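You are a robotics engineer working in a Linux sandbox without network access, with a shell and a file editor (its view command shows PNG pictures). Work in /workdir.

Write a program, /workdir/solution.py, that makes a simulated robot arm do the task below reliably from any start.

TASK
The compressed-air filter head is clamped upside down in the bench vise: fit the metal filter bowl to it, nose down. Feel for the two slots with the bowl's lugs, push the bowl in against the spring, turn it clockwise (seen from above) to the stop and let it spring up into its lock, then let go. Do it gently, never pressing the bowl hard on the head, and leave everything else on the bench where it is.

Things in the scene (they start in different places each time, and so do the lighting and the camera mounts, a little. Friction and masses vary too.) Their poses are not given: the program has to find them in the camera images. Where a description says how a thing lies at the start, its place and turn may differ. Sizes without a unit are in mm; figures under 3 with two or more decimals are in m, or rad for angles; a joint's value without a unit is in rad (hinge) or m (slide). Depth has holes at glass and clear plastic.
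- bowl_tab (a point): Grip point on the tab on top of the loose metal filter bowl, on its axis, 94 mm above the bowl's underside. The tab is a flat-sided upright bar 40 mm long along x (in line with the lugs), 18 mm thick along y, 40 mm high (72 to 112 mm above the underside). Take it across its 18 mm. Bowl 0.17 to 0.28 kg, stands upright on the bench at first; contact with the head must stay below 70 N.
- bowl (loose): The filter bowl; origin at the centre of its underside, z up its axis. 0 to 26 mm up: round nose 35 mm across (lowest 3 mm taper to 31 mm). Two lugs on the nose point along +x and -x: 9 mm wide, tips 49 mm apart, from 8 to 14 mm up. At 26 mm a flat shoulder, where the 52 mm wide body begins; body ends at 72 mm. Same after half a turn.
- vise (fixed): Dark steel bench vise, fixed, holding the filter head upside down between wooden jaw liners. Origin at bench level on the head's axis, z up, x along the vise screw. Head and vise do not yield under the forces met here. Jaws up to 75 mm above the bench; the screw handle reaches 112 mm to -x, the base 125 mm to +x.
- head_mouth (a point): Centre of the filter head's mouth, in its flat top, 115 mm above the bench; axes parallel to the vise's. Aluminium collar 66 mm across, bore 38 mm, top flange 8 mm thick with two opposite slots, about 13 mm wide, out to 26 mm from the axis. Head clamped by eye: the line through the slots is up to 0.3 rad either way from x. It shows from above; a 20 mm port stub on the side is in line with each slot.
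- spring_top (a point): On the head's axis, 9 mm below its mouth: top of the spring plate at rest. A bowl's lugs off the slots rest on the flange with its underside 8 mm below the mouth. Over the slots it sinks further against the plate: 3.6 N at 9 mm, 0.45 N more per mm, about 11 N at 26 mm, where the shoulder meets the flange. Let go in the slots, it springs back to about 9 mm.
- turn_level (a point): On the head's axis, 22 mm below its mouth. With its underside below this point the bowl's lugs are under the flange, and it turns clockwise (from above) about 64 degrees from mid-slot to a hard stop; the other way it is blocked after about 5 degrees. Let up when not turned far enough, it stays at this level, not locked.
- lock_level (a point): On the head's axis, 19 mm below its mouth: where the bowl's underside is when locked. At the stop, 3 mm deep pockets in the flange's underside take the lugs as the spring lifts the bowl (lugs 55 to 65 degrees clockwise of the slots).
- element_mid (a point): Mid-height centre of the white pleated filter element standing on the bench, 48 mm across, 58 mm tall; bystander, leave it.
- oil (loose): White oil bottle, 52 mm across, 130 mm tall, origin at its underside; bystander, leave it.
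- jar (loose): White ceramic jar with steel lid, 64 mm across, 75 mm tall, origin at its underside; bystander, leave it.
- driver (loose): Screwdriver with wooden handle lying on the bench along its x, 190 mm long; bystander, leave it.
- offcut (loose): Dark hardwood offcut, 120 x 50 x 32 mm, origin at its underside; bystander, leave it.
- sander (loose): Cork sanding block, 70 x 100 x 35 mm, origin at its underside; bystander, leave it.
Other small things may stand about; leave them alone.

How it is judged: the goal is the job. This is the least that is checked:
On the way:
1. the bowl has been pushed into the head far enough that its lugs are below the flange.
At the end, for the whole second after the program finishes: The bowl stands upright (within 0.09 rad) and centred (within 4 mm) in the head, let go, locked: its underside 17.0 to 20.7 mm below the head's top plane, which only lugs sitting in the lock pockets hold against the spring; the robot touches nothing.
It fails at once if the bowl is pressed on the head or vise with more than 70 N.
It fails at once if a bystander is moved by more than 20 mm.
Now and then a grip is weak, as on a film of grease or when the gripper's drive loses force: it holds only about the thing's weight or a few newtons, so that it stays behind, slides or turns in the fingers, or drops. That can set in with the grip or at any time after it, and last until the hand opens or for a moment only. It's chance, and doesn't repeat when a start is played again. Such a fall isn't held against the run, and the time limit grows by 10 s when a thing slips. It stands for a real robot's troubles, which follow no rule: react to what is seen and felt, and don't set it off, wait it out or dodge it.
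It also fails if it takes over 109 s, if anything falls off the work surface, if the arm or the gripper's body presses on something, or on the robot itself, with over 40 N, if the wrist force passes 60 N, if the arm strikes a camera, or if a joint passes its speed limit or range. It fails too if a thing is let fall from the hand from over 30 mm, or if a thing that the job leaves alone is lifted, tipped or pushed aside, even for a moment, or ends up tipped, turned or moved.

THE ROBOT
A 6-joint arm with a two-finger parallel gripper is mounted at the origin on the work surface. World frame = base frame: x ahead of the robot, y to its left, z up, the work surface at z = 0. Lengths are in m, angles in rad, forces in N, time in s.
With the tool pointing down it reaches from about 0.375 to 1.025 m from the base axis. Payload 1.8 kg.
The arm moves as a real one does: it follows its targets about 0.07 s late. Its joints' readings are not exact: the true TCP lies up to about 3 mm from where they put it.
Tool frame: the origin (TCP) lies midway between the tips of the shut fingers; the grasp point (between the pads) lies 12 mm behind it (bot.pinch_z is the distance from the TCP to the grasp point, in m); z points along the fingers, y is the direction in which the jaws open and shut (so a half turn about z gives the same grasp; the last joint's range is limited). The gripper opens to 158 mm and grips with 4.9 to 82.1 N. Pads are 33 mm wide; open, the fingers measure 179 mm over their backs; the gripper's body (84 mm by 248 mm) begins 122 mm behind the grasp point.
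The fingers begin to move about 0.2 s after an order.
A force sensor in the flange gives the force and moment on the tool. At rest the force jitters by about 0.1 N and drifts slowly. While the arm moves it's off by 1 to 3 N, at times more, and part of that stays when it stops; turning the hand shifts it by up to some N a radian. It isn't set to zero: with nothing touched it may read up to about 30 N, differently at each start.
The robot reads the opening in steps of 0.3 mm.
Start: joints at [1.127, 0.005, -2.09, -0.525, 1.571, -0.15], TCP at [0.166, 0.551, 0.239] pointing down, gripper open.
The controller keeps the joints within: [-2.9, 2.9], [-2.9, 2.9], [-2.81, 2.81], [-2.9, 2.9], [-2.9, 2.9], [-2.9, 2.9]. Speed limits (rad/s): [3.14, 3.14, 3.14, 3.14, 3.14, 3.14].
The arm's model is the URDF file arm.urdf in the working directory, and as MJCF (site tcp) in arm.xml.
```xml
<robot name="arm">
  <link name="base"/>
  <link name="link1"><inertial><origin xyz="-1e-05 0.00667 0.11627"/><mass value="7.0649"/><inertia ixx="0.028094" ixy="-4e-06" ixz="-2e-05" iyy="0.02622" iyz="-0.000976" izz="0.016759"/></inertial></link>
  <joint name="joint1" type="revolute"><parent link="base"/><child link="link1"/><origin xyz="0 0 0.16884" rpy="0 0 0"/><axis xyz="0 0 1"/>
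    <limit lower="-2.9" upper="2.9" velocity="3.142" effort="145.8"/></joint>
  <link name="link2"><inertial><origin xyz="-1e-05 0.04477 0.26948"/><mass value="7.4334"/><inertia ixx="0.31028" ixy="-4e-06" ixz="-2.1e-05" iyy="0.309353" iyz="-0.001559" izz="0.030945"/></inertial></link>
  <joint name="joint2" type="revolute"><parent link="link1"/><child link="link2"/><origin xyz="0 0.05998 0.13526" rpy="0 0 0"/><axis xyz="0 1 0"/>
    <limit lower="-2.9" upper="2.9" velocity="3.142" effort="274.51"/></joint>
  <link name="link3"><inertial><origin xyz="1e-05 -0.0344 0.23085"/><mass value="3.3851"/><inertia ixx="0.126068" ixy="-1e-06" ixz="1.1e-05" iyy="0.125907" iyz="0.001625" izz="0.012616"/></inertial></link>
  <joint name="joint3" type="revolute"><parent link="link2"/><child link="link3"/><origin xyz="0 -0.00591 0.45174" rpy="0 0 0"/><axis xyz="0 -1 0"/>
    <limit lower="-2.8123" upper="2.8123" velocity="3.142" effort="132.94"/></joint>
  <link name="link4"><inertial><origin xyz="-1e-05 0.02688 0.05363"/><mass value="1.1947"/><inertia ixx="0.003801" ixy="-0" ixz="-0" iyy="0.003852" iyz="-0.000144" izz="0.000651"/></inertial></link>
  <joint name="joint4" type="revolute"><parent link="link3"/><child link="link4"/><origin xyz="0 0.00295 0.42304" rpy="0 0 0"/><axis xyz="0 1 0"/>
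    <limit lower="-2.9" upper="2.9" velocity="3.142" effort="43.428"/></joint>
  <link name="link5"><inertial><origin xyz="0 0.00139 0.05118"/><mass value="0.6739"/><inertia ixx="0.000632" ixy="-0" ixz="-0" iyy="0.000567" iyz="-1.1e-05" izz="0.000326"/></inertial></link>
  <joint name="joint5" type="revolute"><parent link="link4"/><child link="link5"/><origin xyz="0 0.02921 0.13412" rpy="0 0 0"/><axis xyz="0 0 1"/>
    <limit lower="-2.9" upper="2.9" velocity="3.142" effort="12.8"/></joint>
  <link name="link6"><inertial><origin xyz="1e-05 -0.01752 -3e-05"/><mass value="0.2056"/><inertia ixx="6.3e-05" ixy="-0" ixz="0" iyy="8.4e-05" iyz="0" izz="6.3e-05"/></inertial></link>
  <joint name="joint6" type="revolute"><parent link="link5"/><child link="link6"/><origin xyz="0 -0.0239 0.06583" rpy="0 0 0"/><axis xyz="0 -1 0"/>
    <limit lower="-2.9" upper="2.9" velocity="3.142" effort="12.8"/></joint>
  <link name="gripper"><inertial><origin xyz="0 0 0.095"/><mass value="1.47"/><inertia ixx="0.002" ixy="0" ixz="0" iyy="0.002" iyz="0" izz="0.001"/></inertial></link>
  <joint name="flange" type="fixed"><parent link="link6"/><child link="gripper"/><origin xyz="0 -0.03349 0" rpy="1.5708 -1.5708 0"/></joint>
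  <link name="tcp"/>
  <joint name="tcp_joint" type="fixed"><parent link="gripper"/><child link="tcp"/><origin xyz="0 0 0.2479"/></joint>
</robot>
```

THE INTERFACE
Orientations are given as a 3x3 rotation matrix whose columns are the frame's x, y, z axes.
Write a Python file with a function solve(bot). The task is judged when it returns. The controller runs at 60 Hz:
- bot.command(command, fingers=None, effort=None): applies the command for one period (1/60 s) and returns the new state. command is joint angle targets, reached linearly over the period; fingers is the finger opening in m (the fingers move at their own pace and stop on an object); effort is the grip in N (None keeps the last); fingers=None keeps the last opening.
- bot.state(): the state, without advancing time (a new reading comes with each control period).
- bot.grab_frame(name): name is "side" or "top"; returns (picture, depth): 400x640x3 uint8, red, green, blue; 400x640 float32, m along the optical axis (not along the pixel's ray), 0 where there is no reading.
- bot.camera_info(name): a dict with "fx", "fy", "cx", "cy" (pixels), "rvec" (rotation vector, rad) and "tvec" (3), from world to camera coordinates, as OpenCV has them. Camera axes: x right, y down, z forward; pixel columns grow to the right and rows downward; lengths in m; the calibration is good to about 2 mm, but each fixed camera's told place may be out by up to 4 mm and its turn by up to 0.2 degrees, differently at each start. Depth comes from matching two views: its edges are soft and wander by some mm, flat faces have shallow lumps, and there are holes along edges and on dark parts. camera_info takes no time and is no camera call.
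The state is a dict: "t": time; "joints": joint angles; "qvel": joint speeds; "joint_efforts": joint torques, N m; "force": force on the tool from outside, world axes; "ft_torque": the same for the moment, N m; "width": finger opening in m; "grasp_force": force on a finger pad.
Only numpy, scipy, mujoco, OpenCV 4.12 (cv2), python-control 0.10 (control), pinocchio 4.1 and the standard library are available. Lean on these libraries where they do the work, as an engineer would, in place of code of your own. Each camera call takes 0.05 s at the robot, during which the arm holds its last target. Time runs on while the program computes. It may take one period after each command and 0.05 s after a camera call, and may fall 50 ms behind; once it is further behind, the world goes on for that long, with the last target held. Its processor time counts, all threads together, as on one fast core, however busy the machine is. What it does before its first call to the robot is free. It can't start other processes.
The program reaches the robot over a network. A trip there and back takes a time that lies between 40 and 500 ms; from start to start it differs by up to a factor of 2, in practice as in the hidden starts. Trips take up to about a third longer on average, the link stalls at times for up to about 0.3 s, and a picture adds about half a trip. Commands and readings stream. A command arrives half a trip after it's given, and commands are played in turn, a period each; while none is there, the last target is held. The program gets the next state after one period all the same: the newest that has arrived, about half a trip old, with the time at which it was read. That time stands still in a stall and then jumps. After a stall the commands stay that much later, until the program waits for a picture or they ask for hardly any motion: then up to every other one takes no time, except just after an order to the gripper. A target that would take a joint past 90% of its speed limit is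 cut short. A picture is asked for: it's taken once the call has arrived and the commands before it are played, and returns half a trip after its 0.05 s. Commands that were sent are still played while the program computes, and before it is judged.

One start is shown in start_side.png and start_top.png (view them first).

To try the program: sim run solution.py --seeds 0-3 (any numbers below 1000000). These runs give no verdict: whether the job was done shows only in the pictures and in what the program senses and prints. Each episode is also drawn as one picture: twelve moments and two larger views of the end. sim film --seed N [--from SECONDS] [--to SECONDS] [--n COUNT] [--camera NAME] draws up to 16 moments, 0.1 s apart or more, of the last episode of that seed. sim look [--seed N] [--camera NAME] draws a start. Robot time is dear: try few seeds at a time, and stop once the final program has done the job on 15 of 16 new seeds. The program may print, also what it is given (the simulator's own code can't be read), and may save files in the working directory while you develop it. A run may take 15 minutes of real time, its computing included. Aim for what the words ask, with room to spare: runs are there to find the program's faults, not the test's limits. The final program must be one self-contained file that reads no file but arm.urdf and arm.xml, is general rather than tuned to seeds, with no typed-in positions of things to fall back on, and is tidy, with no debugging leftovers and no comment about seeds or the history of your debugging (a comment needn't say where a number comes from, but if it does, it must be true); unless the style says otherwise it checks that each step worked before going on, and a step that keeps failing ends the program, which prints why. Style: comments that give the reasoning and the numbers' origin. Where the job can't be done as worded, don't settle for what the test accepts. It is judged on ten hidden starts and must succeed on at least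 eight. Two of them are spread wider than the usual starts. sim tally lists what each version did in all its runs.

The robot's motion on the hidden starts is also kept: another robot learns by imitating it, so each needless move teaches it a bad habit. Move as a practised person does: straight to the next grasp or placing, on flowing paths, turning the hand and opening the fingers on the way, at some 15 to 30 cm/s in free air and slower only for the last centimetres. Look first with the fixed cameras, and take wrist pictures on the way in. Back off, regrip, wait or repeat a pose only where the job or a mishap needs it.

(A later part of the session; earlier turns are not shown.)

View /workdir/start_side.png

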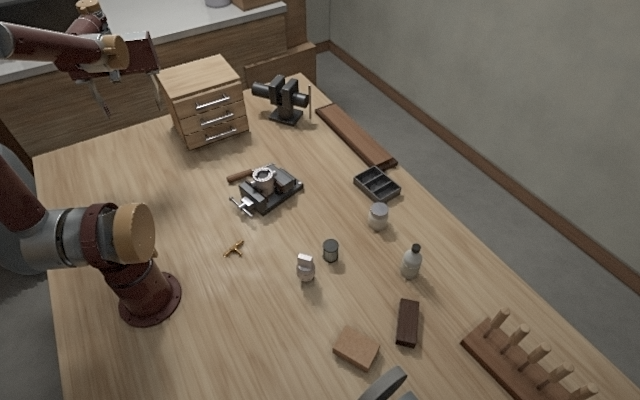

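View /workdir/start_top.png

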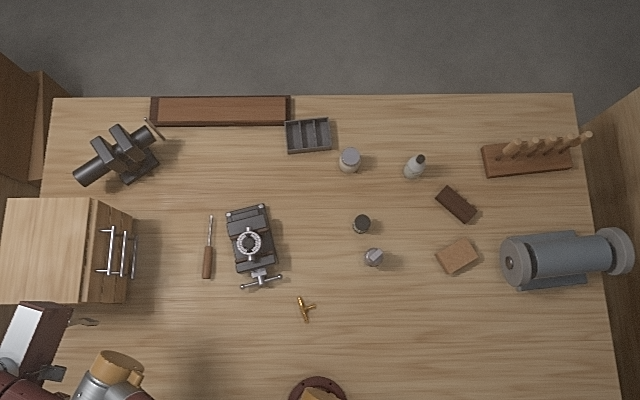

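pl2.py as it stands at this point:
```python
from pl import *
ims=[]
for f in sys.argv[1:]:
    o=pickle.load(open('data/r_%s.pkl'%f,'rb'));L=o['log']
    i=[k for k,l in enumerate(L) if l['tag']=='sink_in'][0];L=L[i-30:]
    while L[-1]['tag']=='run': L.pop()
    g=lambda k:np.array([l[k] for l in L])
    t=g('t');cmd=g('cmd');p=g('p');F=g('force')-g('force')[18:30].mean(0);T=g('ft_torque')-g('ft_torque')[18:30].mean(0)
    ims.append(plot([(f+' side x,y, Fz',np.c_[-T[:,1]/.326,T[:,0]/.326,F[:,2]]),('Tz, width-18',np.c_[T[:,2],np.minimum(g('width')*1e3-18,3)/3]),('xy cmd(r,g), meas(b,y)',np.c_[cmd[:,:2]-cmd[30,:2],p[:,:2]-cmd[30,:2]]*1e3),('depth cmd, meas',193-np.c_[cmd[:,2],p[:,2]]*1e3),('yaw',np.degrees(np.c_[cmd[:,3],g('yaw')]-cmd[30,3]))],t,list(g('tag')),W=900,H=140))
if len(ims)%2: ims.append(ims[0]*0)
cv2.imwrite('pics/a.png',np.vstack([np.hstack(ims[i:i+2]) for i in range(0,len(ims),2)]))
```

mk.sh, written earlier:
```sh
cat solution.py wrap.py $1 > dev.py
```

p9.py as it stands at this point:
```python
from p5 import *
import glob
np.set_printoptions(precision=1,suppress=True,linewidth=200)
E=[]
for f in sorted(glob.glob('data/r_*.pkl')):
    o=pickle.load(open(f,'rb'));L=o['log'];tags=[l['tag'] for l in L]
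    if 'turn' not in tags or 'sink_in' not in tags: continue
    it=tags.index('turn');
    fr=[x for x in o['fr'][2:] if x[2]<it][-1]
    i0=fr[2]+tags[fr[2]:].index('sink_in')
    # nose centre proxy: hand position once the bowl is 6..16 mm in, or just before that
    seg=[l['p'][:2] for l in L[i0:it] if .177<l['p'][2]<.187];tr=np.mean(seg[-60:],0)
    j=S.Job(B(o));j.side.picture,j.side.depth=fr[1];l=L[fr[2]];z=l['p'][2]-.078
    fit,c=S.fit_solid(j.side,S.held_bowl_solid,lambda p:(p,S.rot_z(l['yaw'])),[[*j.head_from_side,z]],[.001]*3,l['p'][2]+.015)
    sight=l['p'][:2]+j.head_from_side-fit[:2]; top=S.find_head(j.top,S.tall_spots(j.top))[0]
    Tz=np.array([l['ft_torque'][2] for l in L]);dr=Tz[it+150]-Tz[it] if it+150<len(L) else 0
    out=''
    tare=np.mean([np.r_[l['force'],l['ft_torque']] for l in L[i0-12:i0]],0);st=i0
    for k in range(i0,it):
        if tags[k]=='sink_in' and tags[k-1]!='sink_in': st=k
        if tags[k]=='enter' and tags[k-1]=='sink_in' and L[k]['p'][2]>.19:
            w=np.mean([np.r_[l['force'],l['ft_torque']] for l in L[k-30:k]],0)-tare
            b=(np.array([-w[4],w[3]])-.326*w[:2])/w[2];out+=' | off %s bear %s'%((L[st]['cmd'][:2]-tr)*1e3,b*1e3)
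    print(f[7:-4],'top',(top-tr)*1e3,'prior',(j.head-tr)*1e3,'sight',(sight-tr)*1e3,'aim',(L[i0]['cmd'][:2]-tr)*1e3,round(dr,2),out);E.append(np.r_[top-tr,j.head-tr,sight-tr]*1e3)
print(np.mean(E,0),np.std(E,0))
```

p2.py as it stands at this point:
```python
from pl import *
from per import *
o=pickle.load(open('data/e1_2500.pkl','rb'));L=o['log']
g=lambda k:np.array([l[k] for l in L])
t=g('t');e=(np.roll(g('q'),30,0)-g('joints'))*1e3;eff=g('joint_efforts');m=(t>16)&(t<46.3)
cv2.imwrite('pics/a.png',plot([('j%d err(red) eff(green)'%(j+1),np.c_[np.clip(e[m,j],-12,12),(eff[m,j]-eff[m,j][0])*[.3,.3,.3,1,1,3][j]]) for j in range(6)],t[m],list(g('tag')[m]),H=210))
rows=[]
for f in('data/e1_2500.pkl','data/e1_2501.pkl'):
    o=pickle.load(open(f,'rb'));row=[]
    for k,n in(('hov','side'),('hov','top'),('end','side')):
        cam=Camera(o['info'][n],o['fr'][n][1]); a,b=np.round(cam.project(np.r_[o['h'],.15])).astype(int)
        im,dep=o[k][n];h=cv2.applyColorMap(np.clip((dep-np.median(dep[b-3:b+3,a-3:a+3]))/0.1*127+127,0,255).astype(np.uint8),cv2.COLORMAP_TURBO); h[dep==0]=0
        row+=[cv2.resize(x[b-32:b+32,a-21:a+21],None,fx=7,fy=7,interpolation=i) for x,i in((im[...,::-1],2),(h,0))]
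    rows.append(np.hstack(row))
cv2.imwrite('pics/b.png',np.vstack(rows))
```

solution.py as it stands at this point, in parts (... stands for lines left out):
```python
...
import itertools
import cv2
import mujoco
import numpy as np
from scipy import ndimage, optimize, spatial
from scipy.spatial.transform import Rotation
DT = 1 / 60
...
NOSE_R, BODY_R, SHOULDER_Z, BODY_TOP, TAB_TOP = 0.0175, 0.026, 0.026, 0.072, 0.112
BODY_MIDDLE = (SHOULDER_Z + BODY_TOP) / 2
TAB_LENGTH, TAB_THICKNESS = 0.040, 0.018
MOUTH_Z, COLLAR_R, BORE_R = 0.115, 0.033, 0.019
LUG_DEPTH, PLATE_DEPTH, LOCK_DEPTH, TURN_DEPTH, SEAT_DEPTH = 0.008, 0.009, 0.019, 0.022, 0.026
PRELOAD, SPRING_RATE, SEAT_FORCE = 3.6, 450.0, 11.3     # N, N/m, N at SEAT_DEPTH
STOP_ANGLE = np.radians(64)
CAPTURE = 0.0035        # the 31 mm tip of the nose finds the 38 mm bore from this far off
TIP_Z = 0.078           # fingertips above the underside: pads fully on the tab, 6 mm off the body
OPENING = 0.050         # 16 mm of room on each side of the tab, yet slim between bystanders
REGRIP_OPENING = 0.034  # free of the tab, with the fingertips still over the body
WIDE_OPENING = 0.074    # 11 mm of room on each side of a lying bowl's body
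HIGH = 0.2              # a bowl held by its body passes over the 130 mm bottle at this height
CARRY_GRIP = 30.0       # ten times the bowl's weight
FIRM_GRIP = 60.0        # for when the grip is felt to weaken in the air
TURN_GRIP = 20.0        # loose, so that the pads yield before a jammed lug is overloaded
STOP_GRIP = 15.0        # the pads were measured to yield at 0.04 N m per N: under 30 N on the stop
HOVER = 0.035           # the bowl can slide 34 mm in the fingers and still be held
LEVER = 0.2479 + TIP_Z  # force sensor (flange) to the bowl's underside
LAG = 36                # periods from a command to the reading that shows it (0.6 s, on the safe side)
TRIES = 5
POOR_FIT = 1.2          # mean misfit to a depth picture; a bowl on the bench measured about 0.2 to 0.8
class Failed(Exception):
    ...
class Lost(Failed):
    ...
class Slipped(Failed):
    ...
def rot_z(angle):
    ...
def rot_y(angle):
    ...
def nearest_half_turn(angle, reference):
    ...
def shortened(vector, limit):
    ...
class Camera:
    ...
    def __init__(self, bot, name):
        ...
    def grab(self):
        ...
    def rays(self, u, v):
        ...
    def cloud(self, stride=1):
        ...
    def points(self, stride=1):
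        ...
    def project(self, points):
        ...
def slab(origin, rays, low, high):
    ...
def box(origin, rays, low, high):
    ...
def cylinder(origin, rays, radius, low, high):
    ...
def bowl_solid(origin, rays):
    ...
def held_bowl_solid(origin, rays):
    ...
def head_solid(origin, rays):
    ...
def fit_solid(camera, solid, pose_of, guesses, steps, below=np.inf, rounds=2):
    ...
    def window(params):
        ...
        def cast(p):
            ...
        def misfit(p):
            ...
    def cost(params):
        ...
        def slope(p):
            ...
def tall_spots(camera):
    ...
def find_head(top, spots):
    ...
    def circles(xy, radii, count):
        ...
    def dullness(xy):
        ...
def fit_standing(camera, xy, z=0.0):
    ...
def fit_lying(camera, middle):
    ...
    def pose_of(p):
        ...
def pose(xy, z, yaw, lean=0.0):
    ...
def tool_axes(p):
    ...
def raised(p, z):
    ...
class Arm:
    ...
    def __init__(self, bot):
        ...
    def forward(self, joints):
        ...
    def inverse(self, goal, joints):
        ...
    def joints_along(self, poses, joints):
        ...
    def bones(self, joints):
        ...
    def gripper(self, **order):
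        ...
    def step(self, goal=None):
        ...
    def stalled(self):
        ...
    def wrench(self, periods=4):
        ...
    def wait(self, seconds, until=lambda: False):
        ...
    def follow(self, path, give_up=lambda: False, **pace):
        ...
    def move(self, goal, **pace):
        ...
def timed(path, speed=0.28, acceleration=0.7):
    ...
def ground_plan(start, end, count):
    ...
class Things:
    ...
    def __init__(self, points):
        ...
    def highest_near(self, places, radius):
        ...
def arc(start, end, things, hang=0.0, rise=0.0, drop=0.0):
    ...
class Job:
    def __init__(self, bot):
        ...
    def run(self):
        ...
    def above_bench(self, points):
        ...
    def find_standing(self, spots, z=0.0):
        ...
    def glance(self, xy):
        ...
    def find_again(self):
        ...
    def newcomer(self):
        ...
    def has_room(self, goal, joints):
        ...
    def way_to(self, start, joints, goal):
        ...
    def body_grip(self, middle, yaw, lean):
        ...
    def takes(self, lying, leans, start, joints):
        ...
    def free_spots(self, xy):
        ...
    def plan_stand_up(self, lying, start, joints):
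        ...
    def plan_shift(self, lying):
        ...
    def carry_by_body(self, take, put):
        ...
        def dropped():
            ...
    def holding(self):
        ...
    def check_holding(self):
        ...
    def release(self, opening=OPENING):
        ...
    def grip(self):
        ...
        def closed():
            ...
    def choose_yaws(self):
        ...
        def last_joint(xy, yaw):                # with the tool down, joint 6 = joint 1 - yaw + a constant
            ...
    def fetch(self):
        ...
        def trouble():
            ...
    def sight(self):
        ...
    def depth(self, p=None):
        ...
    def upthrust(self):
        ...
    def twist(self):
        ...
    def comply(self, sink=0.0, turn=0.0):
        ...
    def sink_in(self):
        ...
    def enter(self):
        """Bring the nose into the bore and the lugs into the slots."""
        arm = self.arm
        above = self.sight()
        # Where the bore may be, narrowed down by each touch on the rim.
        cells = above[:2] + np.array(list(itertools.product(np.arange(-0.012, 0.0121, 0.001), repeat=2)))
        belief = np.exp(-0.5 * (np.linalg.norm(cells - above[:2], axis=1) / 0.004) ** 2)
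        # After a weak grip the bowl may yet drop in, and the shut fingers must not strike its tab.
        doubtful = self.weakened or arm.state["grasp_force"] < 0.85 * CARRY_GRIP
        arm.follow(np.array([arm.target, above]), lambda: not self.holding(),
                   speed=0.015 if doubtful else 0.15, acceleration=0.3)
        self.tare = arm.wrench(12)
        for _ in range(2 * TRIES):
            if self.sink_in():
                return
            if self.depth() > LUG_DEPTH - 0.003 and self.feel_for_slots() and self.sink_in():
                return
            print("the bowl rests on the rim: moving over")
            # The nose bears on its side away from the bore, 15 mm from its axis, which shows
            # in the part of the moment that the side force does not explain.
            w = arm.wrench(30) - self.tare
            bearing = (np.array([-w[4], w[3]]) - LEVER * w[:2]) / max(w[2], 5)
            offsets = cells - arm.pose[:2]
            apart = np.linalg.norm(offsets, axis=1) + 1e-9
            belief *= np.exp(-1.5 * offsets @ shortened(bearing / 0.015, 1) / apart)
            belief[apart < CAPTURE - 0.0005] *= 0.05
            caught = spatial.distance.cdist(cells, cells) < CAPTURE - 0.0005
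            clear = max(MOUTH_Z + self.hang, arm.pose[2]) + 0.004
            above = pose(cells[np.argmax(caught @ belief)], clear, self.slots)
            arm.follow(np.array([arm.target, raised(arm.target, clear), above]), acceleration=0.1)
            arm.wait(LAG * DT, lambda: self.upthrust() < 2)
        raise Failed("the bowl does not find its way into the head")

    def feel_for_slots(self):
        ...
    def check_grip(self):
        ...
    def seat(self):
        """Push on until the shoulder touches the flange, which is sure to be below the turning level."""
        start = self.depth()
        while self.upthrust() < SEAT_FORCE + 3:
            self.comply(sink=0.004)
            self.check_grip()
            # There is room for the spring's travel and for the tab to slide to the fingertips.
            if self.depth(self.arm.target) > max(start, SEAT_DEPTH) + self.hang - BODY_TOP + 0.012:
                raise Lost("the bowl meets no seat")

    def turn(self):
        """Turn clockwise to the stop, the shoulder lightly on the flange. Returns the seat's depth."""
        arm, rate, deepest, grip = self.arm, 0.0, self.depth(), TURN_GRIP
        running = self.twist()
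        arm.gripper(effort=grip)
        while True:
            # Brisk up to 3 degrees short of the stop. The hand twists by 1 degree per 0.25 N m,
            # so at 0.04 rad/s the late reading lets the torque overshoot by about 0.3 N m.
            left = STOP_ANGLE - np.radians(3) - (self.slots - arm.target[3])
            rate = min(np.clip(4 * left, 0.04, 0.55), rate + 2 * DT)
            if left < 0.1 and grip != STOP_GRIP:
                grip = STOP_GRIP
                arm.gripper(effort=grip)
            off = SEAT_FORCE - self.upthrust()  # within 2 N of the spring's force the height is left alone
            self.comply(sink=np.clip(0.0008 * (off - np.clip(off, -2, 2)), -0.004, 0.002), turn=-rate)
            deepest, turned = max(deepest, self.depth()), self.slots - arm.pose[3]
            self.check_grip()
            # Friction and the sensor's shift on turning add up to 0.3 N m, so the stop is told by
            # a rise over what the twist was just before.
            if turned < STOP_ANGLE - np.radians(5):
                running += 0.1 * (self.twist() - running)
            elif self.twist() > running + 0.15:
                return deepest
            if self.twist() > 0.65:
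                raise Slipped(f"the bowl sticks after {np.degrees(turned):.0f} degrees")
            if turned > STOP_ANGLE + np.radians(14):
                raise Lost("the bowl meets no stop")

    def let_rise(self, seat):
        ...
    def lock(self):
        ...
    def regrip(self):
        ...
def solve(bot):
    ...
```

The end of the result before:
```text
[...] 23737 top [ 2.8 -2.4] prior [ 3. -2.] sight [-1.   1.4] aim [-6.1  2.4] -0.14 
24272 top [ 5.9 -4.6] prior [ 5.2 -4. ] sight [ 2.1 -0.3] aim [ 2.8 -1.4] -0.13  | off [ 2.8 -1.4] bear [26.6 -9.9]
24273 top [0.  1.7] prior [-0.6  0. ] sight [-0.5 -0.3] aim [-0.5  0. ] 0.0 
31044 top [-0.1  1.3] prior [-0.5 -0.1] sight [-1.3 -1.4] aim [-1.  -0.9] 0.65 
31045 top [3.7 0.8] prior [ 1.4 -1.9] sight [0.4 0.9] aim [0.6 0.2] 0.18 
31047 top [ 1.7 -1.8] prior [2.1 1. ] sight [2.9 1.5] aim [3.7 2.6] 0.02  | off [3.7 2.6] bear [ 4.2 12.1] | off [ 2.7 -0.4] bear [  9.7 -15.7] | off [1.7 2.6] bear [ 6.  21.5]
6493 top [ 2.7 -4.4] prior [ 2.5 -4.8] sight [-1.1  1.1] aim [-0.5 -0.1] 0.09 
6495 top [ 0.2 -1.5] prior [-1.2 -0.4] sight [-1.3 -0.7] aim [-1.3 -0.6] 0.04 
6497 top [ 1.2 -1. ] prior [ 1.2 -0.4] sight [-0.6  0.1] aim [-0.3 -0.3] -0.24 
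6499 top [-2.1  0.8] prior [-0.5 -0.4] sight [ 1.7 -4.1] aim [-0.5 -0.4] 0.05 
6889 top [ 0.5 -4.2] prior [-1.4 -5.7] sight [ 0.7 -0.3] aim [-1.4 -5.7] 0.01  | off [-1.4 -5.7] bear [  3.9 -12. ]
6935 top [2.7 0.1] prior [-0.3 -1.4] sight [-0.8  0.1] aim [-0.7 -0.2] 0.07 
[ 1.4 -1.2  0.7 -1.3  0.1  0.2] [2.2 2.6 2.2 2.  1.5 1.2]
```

```bash
cd /workdir; python3 - <<'E'
s=open('solution.py').read()
def R(a,b):
    global s
    assert a in s,a
    s=s.replace(a,b)
def between(a,b,new):
    global s
    i=s.index(a);j=s.index(b,i);s=s[:i]+new+s[j:]
R("offsets = cells - arm.pose[:2]\n","offsets = cells - above[:2]         # not the pose read: under load the hand bends away\n")
R("        running = self.twist()\n","        running, turned = self.twist(), self.slots - arm.pose[3]\n")
between("            deepest, turned = max","                raise Slipped(f\"the bowl sticks",'''            self.check_grip()
            deepest, before, turned = max(deepest, self.depth()), turned, self.slots - arm.pose[3]
            # Turning shifts the twist reading (0.6 N m a radian was measured), while the stop
            # gives some 14 N m a radian. A baseline that can follow only the first tells them apart.
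            follows = 1.5 * abs(turned - before)
            running += np.clip(self.twist() - running, -follows, follows)
            resistance = self.twist() - running
            if resistance > 0.14 and turned > STOP_ANGLE - np.radians(6):
                return deepest
            if resistance > 0.35:
''')
open('solution.py','w').write(s)
E
python3 - <<'E'
# replay the new stop rule on every recorded first turn
import pickle,glob,numpy as np
for f in sorted(glob.glob('data/r_*.pkl')):
    L=pickle.load(open(f,'rb'))['log'];tags=[l['tag'] for l in L]
    if 'turn' not in tags: continue
    i=tags.index('turn');T=np.array([l['ft_torque'][2] for l in L]);tw=lambda k:T[k-3:k+1].mean();r=tw(i);y0=L[i]['cmd'][3];mx=0;res=None;k=i
    while tags[k] in('turn','let_rise') :
        d=1.5*abs(L[k]['yaw']-L[k-1]['yaw']);r+=np.clip(tw(k)-r,-d,d);t=np.degrees(y0-L[k]['yaw'])
        if t<58: mx=max(mx,tw(k)-r)
        elif tw(k)-r>.14: res=round(t,1);break
        k+=1
    print(f[7:-4],round(mx,2),res,tags[k],end='; ')
E
sim run solution.py --seeds 101,107
```

```text
10271 0.01 65.2 turn; 13292 0.02 63.7 turn; 13918 0.03 None release; 13919 0.05 None release; 16047 0.03 68.2 let_rise; 16048 0.05 62.9 let_rise; 16049 0.34 71.0 let_rise; 17958 0.03 64.9 let_rise; 18603 0.09 65.1 let_rise; 19495 0.05 68.7 let_rise; 19496 0.04 61.2 let_rise; 19498 0.05 68.6 let_rise; 21067 0.03 None lock; 21772 0.01 None lock; 22459 0.01 None regrip; 22460 0.0 None regrip; 23737 0.02 None regrip; 24272 0.01 64.1 let_rise; 24273 0.06 64.0 let_rise; 31044 0.05 None regrip; 31045 0.1 65.9 let_rise; 31047 0.02 64.5 let_rise; seed 101: ran (25.07 s, 0.73 s of it while the program computed)
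  peaks (forces smoothed over 0.04 s; joint_speed as a share of its limit): {'wrist_N': 17.1, 'joint_speed': 0.27}
  printed:
    stop felt after 64 degrees, risen 6.8 mm
    the bowl is locked in the head
seed 107: ran (25.52 s, 0.68 s of it while the program computed)
  peaks (forces smoothed over 0.04 s; joint_speed as a share of its limit): {'wrist_N': 17.63, 'joint_speed': 0.25}
  printed:
    stop felt after 65 degrees, risen 7.1 mm
    the bowl is locked in the head
seed 101 drawn, picture: /workdir/pics/film_53_101.png
seed 107 drawn, picture: /workdir/pics/film_53_107.png
2 run
Traceback (most recent call last):
  File "<stdin>", line 7, in <module>
IndexError: list index out of range
```

```bash
cd /workdir; sim run solution.py --seeds 200-207 | grep -v drawn | sed 's/(forces smoothed.*limit)//'; sim run solution.py --seeds 208-215 | grep -v drawn | sed 's/(forces smoothed.*limit)//'; ls pics | grep _2[01][0-9]
```

```text
seed 200: ran (26.37 s, 0.81 s of it while the program computed)
  peaks : {'wrist_N': 17.07, 'joint_speed': 0.26}
  printed:
    stop felt after 64 degrees, risen 7.0 mm
    the bowl is locked in the head
seed 201: ran (27.06 s, 0.68 s of it while the program computed)
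  peaks : {'wrist_N': 24.19, 'joint_speed': 0.2}
  printed:
    stop felt after 66 degrees, risen 6.9 mm
    the bowl is locked in the head
seed 202: ran (25.19 s, 0.74 s of it while the program computed)
  peaks : {'wrist_N': 27.72, 'joint_speed': 0.22}
  printed:
    stop felt after 64 degrees, risen 6.8 mm
    the bowl is locked in the head
seed 203: ran (30.57 s, 0.73 s of it while the program computed)
  peaks : {'wrist_N': 21.21, 'joint_speed': 0.28}
  printed:
    the bowl sticks after 9 degrees: gripping again
    stop felt after 65 degrees, risen 4.1 mm
    the bowl is locked in the head
seed 204: ran (28.27 s, 0.77 s of it while the program computed)
  peaks : {'wrist_N': 21.53, 'joint_speed': 0.45}
  printed:
    stop felt after 66 degrees, risen 7.1 mm
    the bowl is locked in the head
seed 205: ran (27.68 s, 0.65 s of it while the program computed)
  peaks : {'wrist_N': 18.34, 'joint_speed': 0.21}
  printed:
    stop felt after 66 degrees, risen 7.0 mm
    the bowl is locked in the head
seed 206: ran (26.77 s, 0.72 s of it while the program computed)
  peaks : {'wrist_N': 16.15, 'joint_speed': 0.38}
  printed:
    stop felt after 66 degrees, risen 7.0 mm
    the bowl is locked in the head
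seed 207: ran (28.37 s, 0.78 s of it while the program computed)
  peaks : {'wrist_N': 25.94, 'joint_speed': 0.39}
  printed:
    the grip weakens: squeezing harder
    the bowl has slid about 6 mm in the fingers
    stop felt after 65 degrees, risen 6.8 mm
    the bowl is locked in the head
8 run
seed 208: ran (30.45 s, 0.71 s of it while the program computed)
  peaks : {'wrist_N': 16.63, 'joint_speed': 0.3}
  printed:
    the bowl rests on the rim: moving over
    stop felt after 66 degrees, risen 6.5 mm
    the bowl is locked in the head
seed 209: ran (27.62 s, 0.68 s of it while the program computed)
  peaks : {'wrist_N': 24.39, 'joint_speed': 0.27}
  printed:
    stop felt after 66 degrees, risen 6.8 mm
    the bowl is locked in the head
seed 210: ran (26.07 s, 0.77 s of it while the program computed)
  peaks : {'wrist_N': 16.44, 'joint_speed': 0.24}
  printed:
    stop felt after 65 degrees, risen 6.9 mm
    the bowl is locked in the head
seed 211: ran (32.12 s, 0.8 s of it while the program computed)
  peaks : {'wrist_N': 24.38, 'joint_speed': 0.35}
  printed:
    the grip gives way: gripping again
    stop felt after 64 degrees, risen 7.0 mm
    the bowl is locked in the head
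seed 212: ran (26.07 s, 0.75 s of it while the program computed)
  peaks : {'wrist_N': 16.13, 'joint_speed': 0.37}
  printed:
    stop felt after 66 degrees, risen 7.0 mm
    the bowl is locked in the head
seed 213: ran (28.08 s, 0.81 s of it while the program computed)
  peaks : {'wrist_N': 25.02, 'joint_speed': 0.21}
  printed:
    stop felt after 64 degrees, risen 7.0 mm
    the bowl is locked in the head
seed 214: ran (26.03 s, 0.7 s of it while the program computed)
  peaks : {'wrist_N': 26.55, 'joint_speed': 0.27}
  printed:
    stop felt after 67 degrees, risen 7.0 mm
    the bowl is locked in the head
seed 215: ran (25.92 s, 0.8 s of it while the program computed)
  peaks : {'wrist_N': 16.18, 'joint_speed': 0.43}
  printed:
    stop felt after 65 degrees, risen 6.7 mm
    the bowl is locked in the head
8 run
film_61_200.png
film_61_201.png
film_61_202.png
film_61_203.png
film_61_204.png
film_61_205.png
film_61_206.png
film_61_207.png
film_69_208.png
film_69_209.png
film_69_210.png
film_69_211.png
film_69_212.png
film_69_213.png
film_69_214.png
film_69_215.png
```

```bash
cd /workdir; python3 - <<'E'
import cv2,glob,numpy as np
fs=sorted(glob.glob('pics/film_6[19]_2*.png'));t=[]
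for f in fs:
    im=cv2.imread(f)[760:1080,720:1120].copy();cv2.putText(im,f[-7:-4],(5,20),0,.7,(0,255,255),2);t.append(im)
cv2.imwrite('pics/b.png',np.vstack([np.hstack(t[i:i+4]) for i in range(0,16,4)]))
E
cp pics/film_61_203.png pics/keep203.png; sh mk.sh touch.py; sim run dev.py --seeds 203 > o.txt; cat o.txt; python3 pl2.py $(grep -o 'r_[0-9]*' o.txt | cut -c3-)
```

View /workdir/pics/b.png

View /workdir/pics/a.png

```text
seed 203: ran (30.95 s, 0.8 s of it while the program computed)
  peaks (forces smoothed over 0.04 s; joint_speed as a share of its limit): {'wrist_N': 16.58, 'joint_speed': 0.28}
  printed:
    22.4 stop felt after 65 degrees, risen 7.1 mm
    28.7 TOUCH depth 19.7; seat tcp depth 25.4
    29.4 the bowl is locked in the head
    29.4 /workdir/data/r_11540.pkl
seed 203 drawn, picture: /workdir/pics/film_70_203.png
1 run
```

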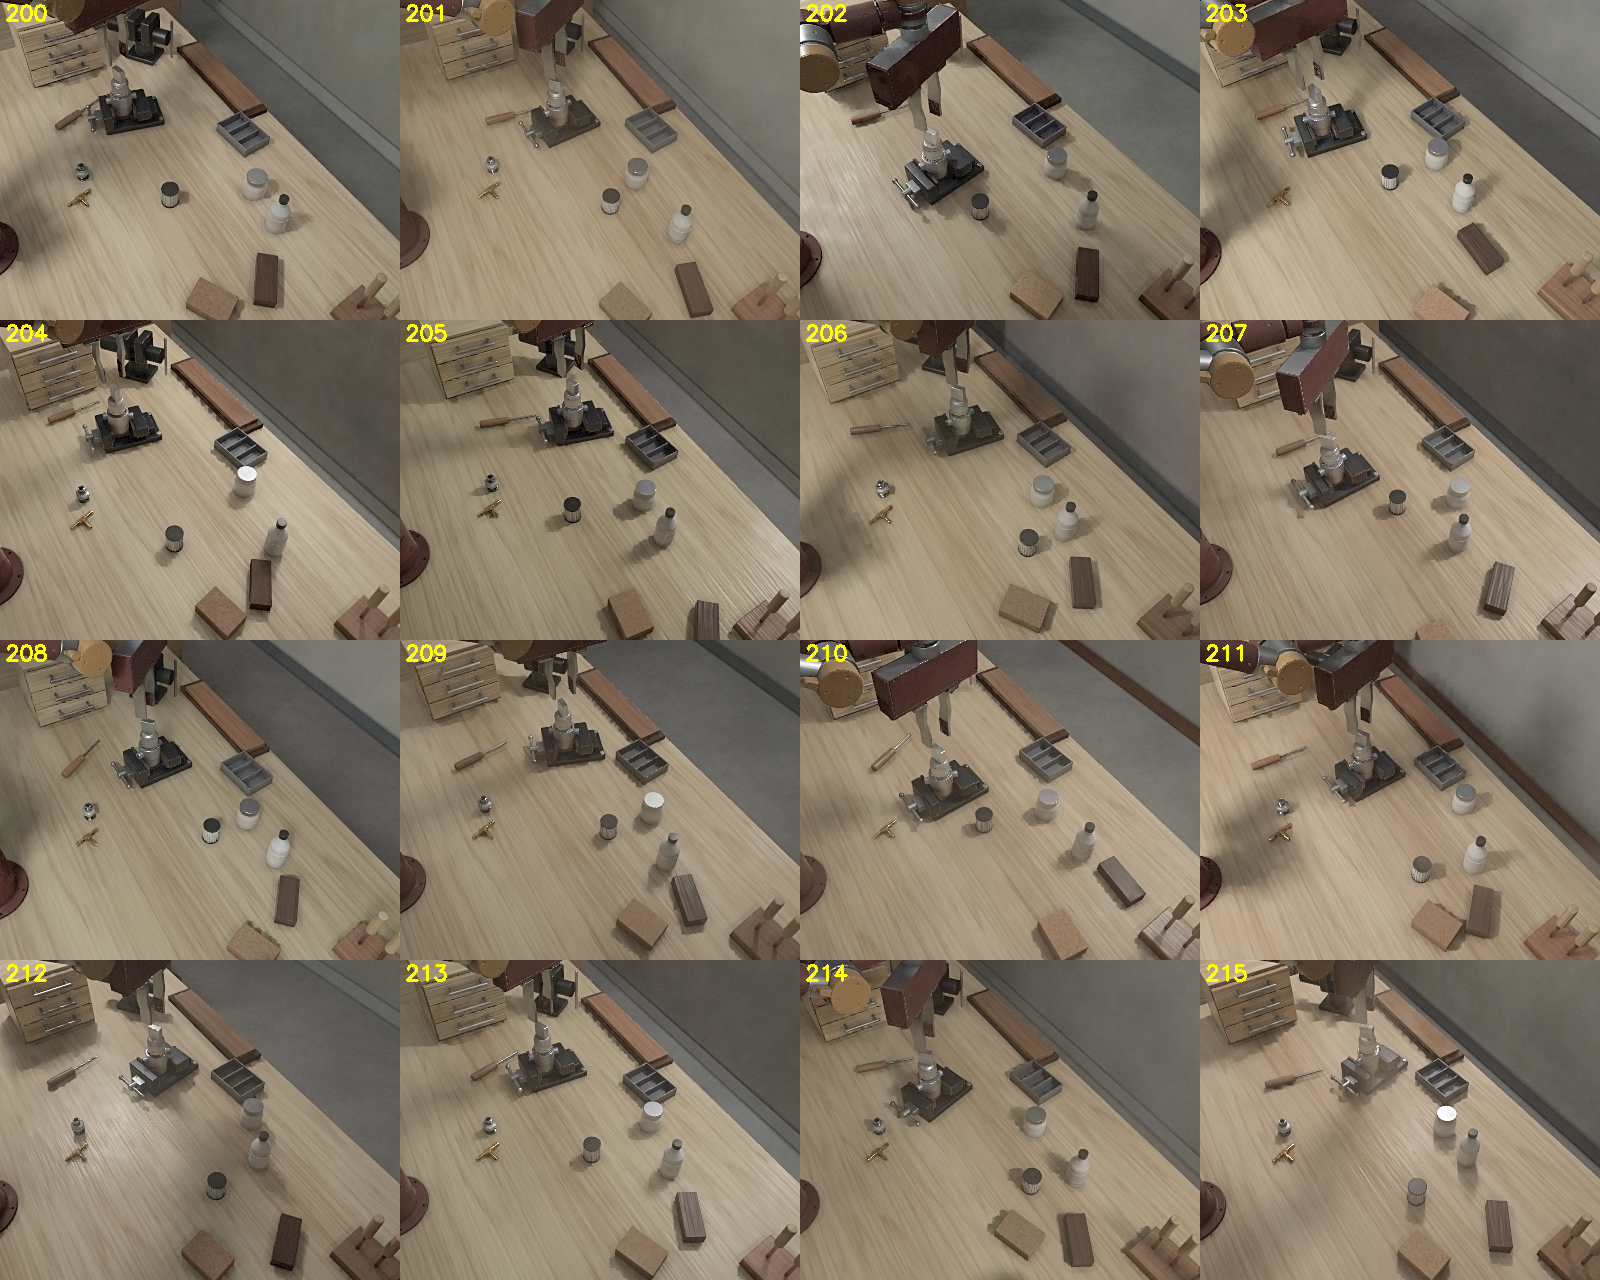

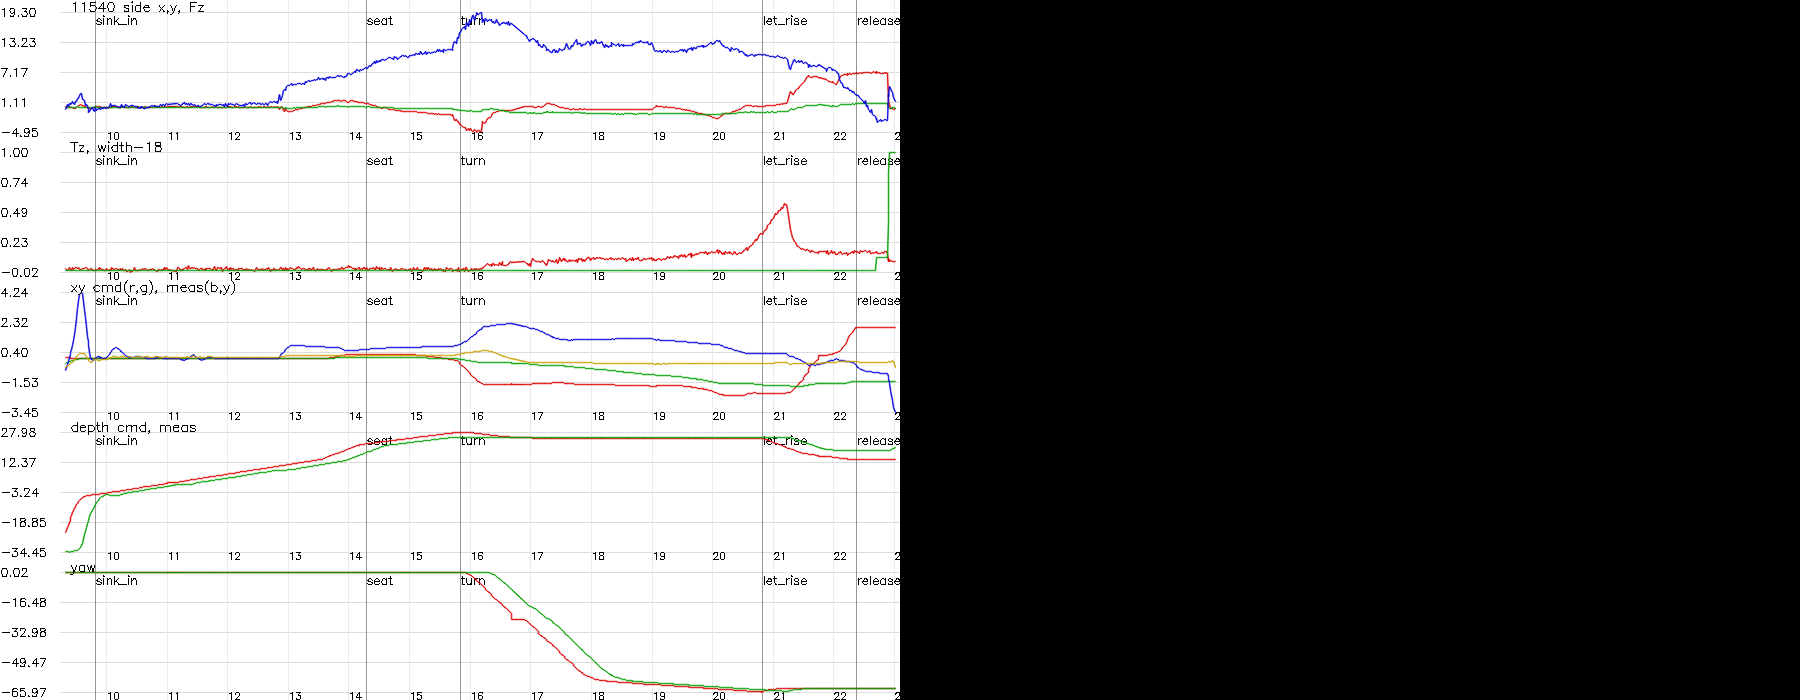

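```bash
cd /workdir; python3 - <<'E'
import cv2,numpy as np
a,b=[cv2.imread(f) for f in('pics/keep203.png','pics/film_70_203.png')]
g=[cv2.cvtColor(x,6).astype(np.float32) for x in(a,b)]
for n,(y0,y1,x0,x1) in dict(bowl=(848,868,826,848),vise=(880,915,810,885)).items():
    W=np.eye(2,3,dtype=np.float32);W[:,2]=6
    c,W=cv2.findTransformECC(g[0][y0:y1,x0:x1].copy(),g[1][y0-6:y1+6,x0-6:x1+6].copy(),W,cv2.MOTION_TRANSLATION,(3,100,1e-6),None,1);print(n,round(c,3),W[:,2]-6)
cv2.imwrite('pics/a.png',np.hstack([cv2.resize(x[830:900,810:870],None,fx=10,fy=10,interpolation=2) for x in(a,b)]))
E
sim tally | tail -30; grep -n -i -E "seed|debug|TODO|#X" solution.py; python3 -m pyflakes solution.py 2>&1 | head -3
```

View /workdir/pics/a.png

```text
bowl 0.947 [-0.159657   -0.10047483]
vise 1.0 [ 0.00540257 -0.00237179]
versions 1-10: 28 runs
version 11, dev.py: 1 runs, on seeds 17; peak wrist force 19 N, highest fall 0 mm, largest shift of a thing to be left alone 0 mm
version 12, dev.py: 1 runs, on seeds 18; peak wrist force 21 N, highest fall 16 mm, largest shift of a thing to be left alone 0 mm
version 13, dev.py: 3 runs, on seeds 14-16; peak wrist force 60 N, highest fall 0 mm, largest shift of a thing to be left alone 0 mm
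version 14, dev.py: 1 runs, on seeds 19; peak wrist force 20 N, highest fall 0 mm, largest shift of a thing to be left alone 0 mm
version 15, dev.py: 1 runs, on seeds 20; peak wrist force 20 N, highest fall 0 mm, largest shift of a thing to be left alone 0 mm
version 16, dev.py: 2 runs, on seeds 21-22; peak wrist force 20 N, highest fall 0 mm, largest shift of a thing to be left alone 0 mm
version 17, dev.py: 1 runs, on seeds 16; peak wrist force 19 N, highest fall 0 mm, largest shift of a thing to be left alone 0 mm
version 18, dev.py: 2 runs, on seeds 23-24; peak wrist force 22 N, highest fall 110 mm, largest shift of a thing to be left alone 0 mm
version 19, solution.py: 8 runs, on seeds 100-107; peak wrist force 26 N, highest fall 0 mm, largest shift of a thing to be left alone 0 mm
version 20, dev.py: 3 runs, on seeds 101,105,107; peak wrist force 25 N, highest fall 0 mm, largest shift of a thing to be left alone 0 mm
version 21, solution.py as it stands: 18 runs, on seeds 101,107,200-215; peak wrist force 28 N, highest fall 0 mm, largest shift of a thing to be left alone 0 mm
version 22, dev.py: 1 runs, on seeds 203; peak wrist force 17 N, highest fall 0 mm, largest shift of a thing to be left alone 0 mm
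```

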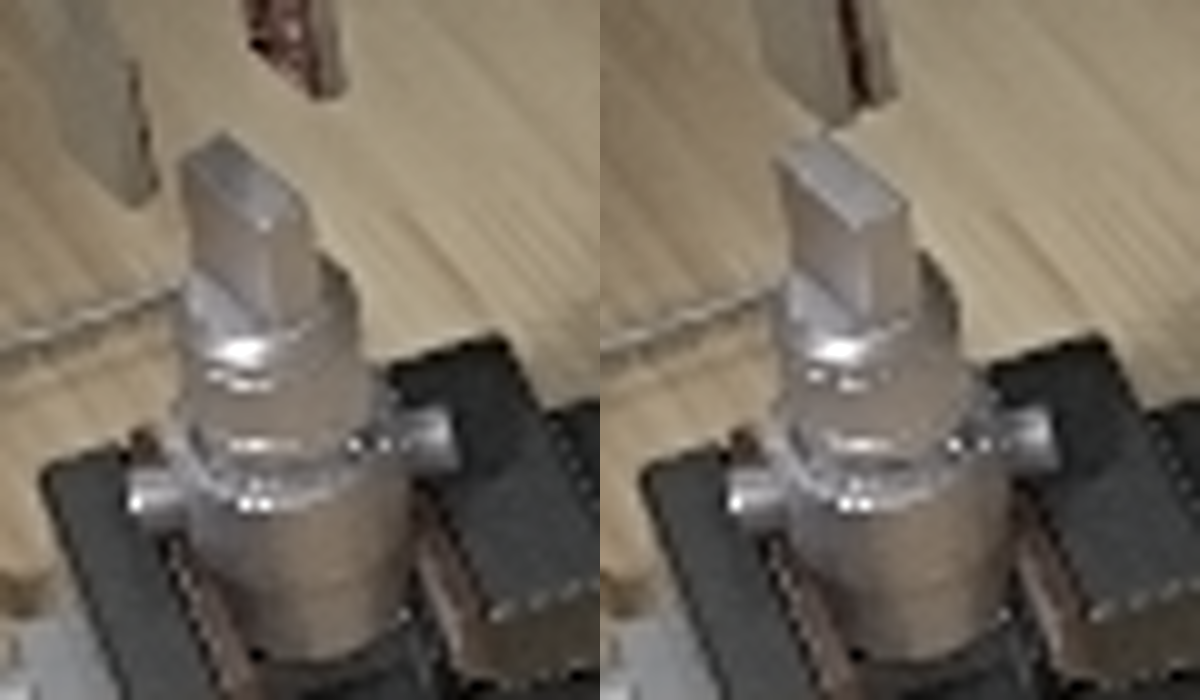

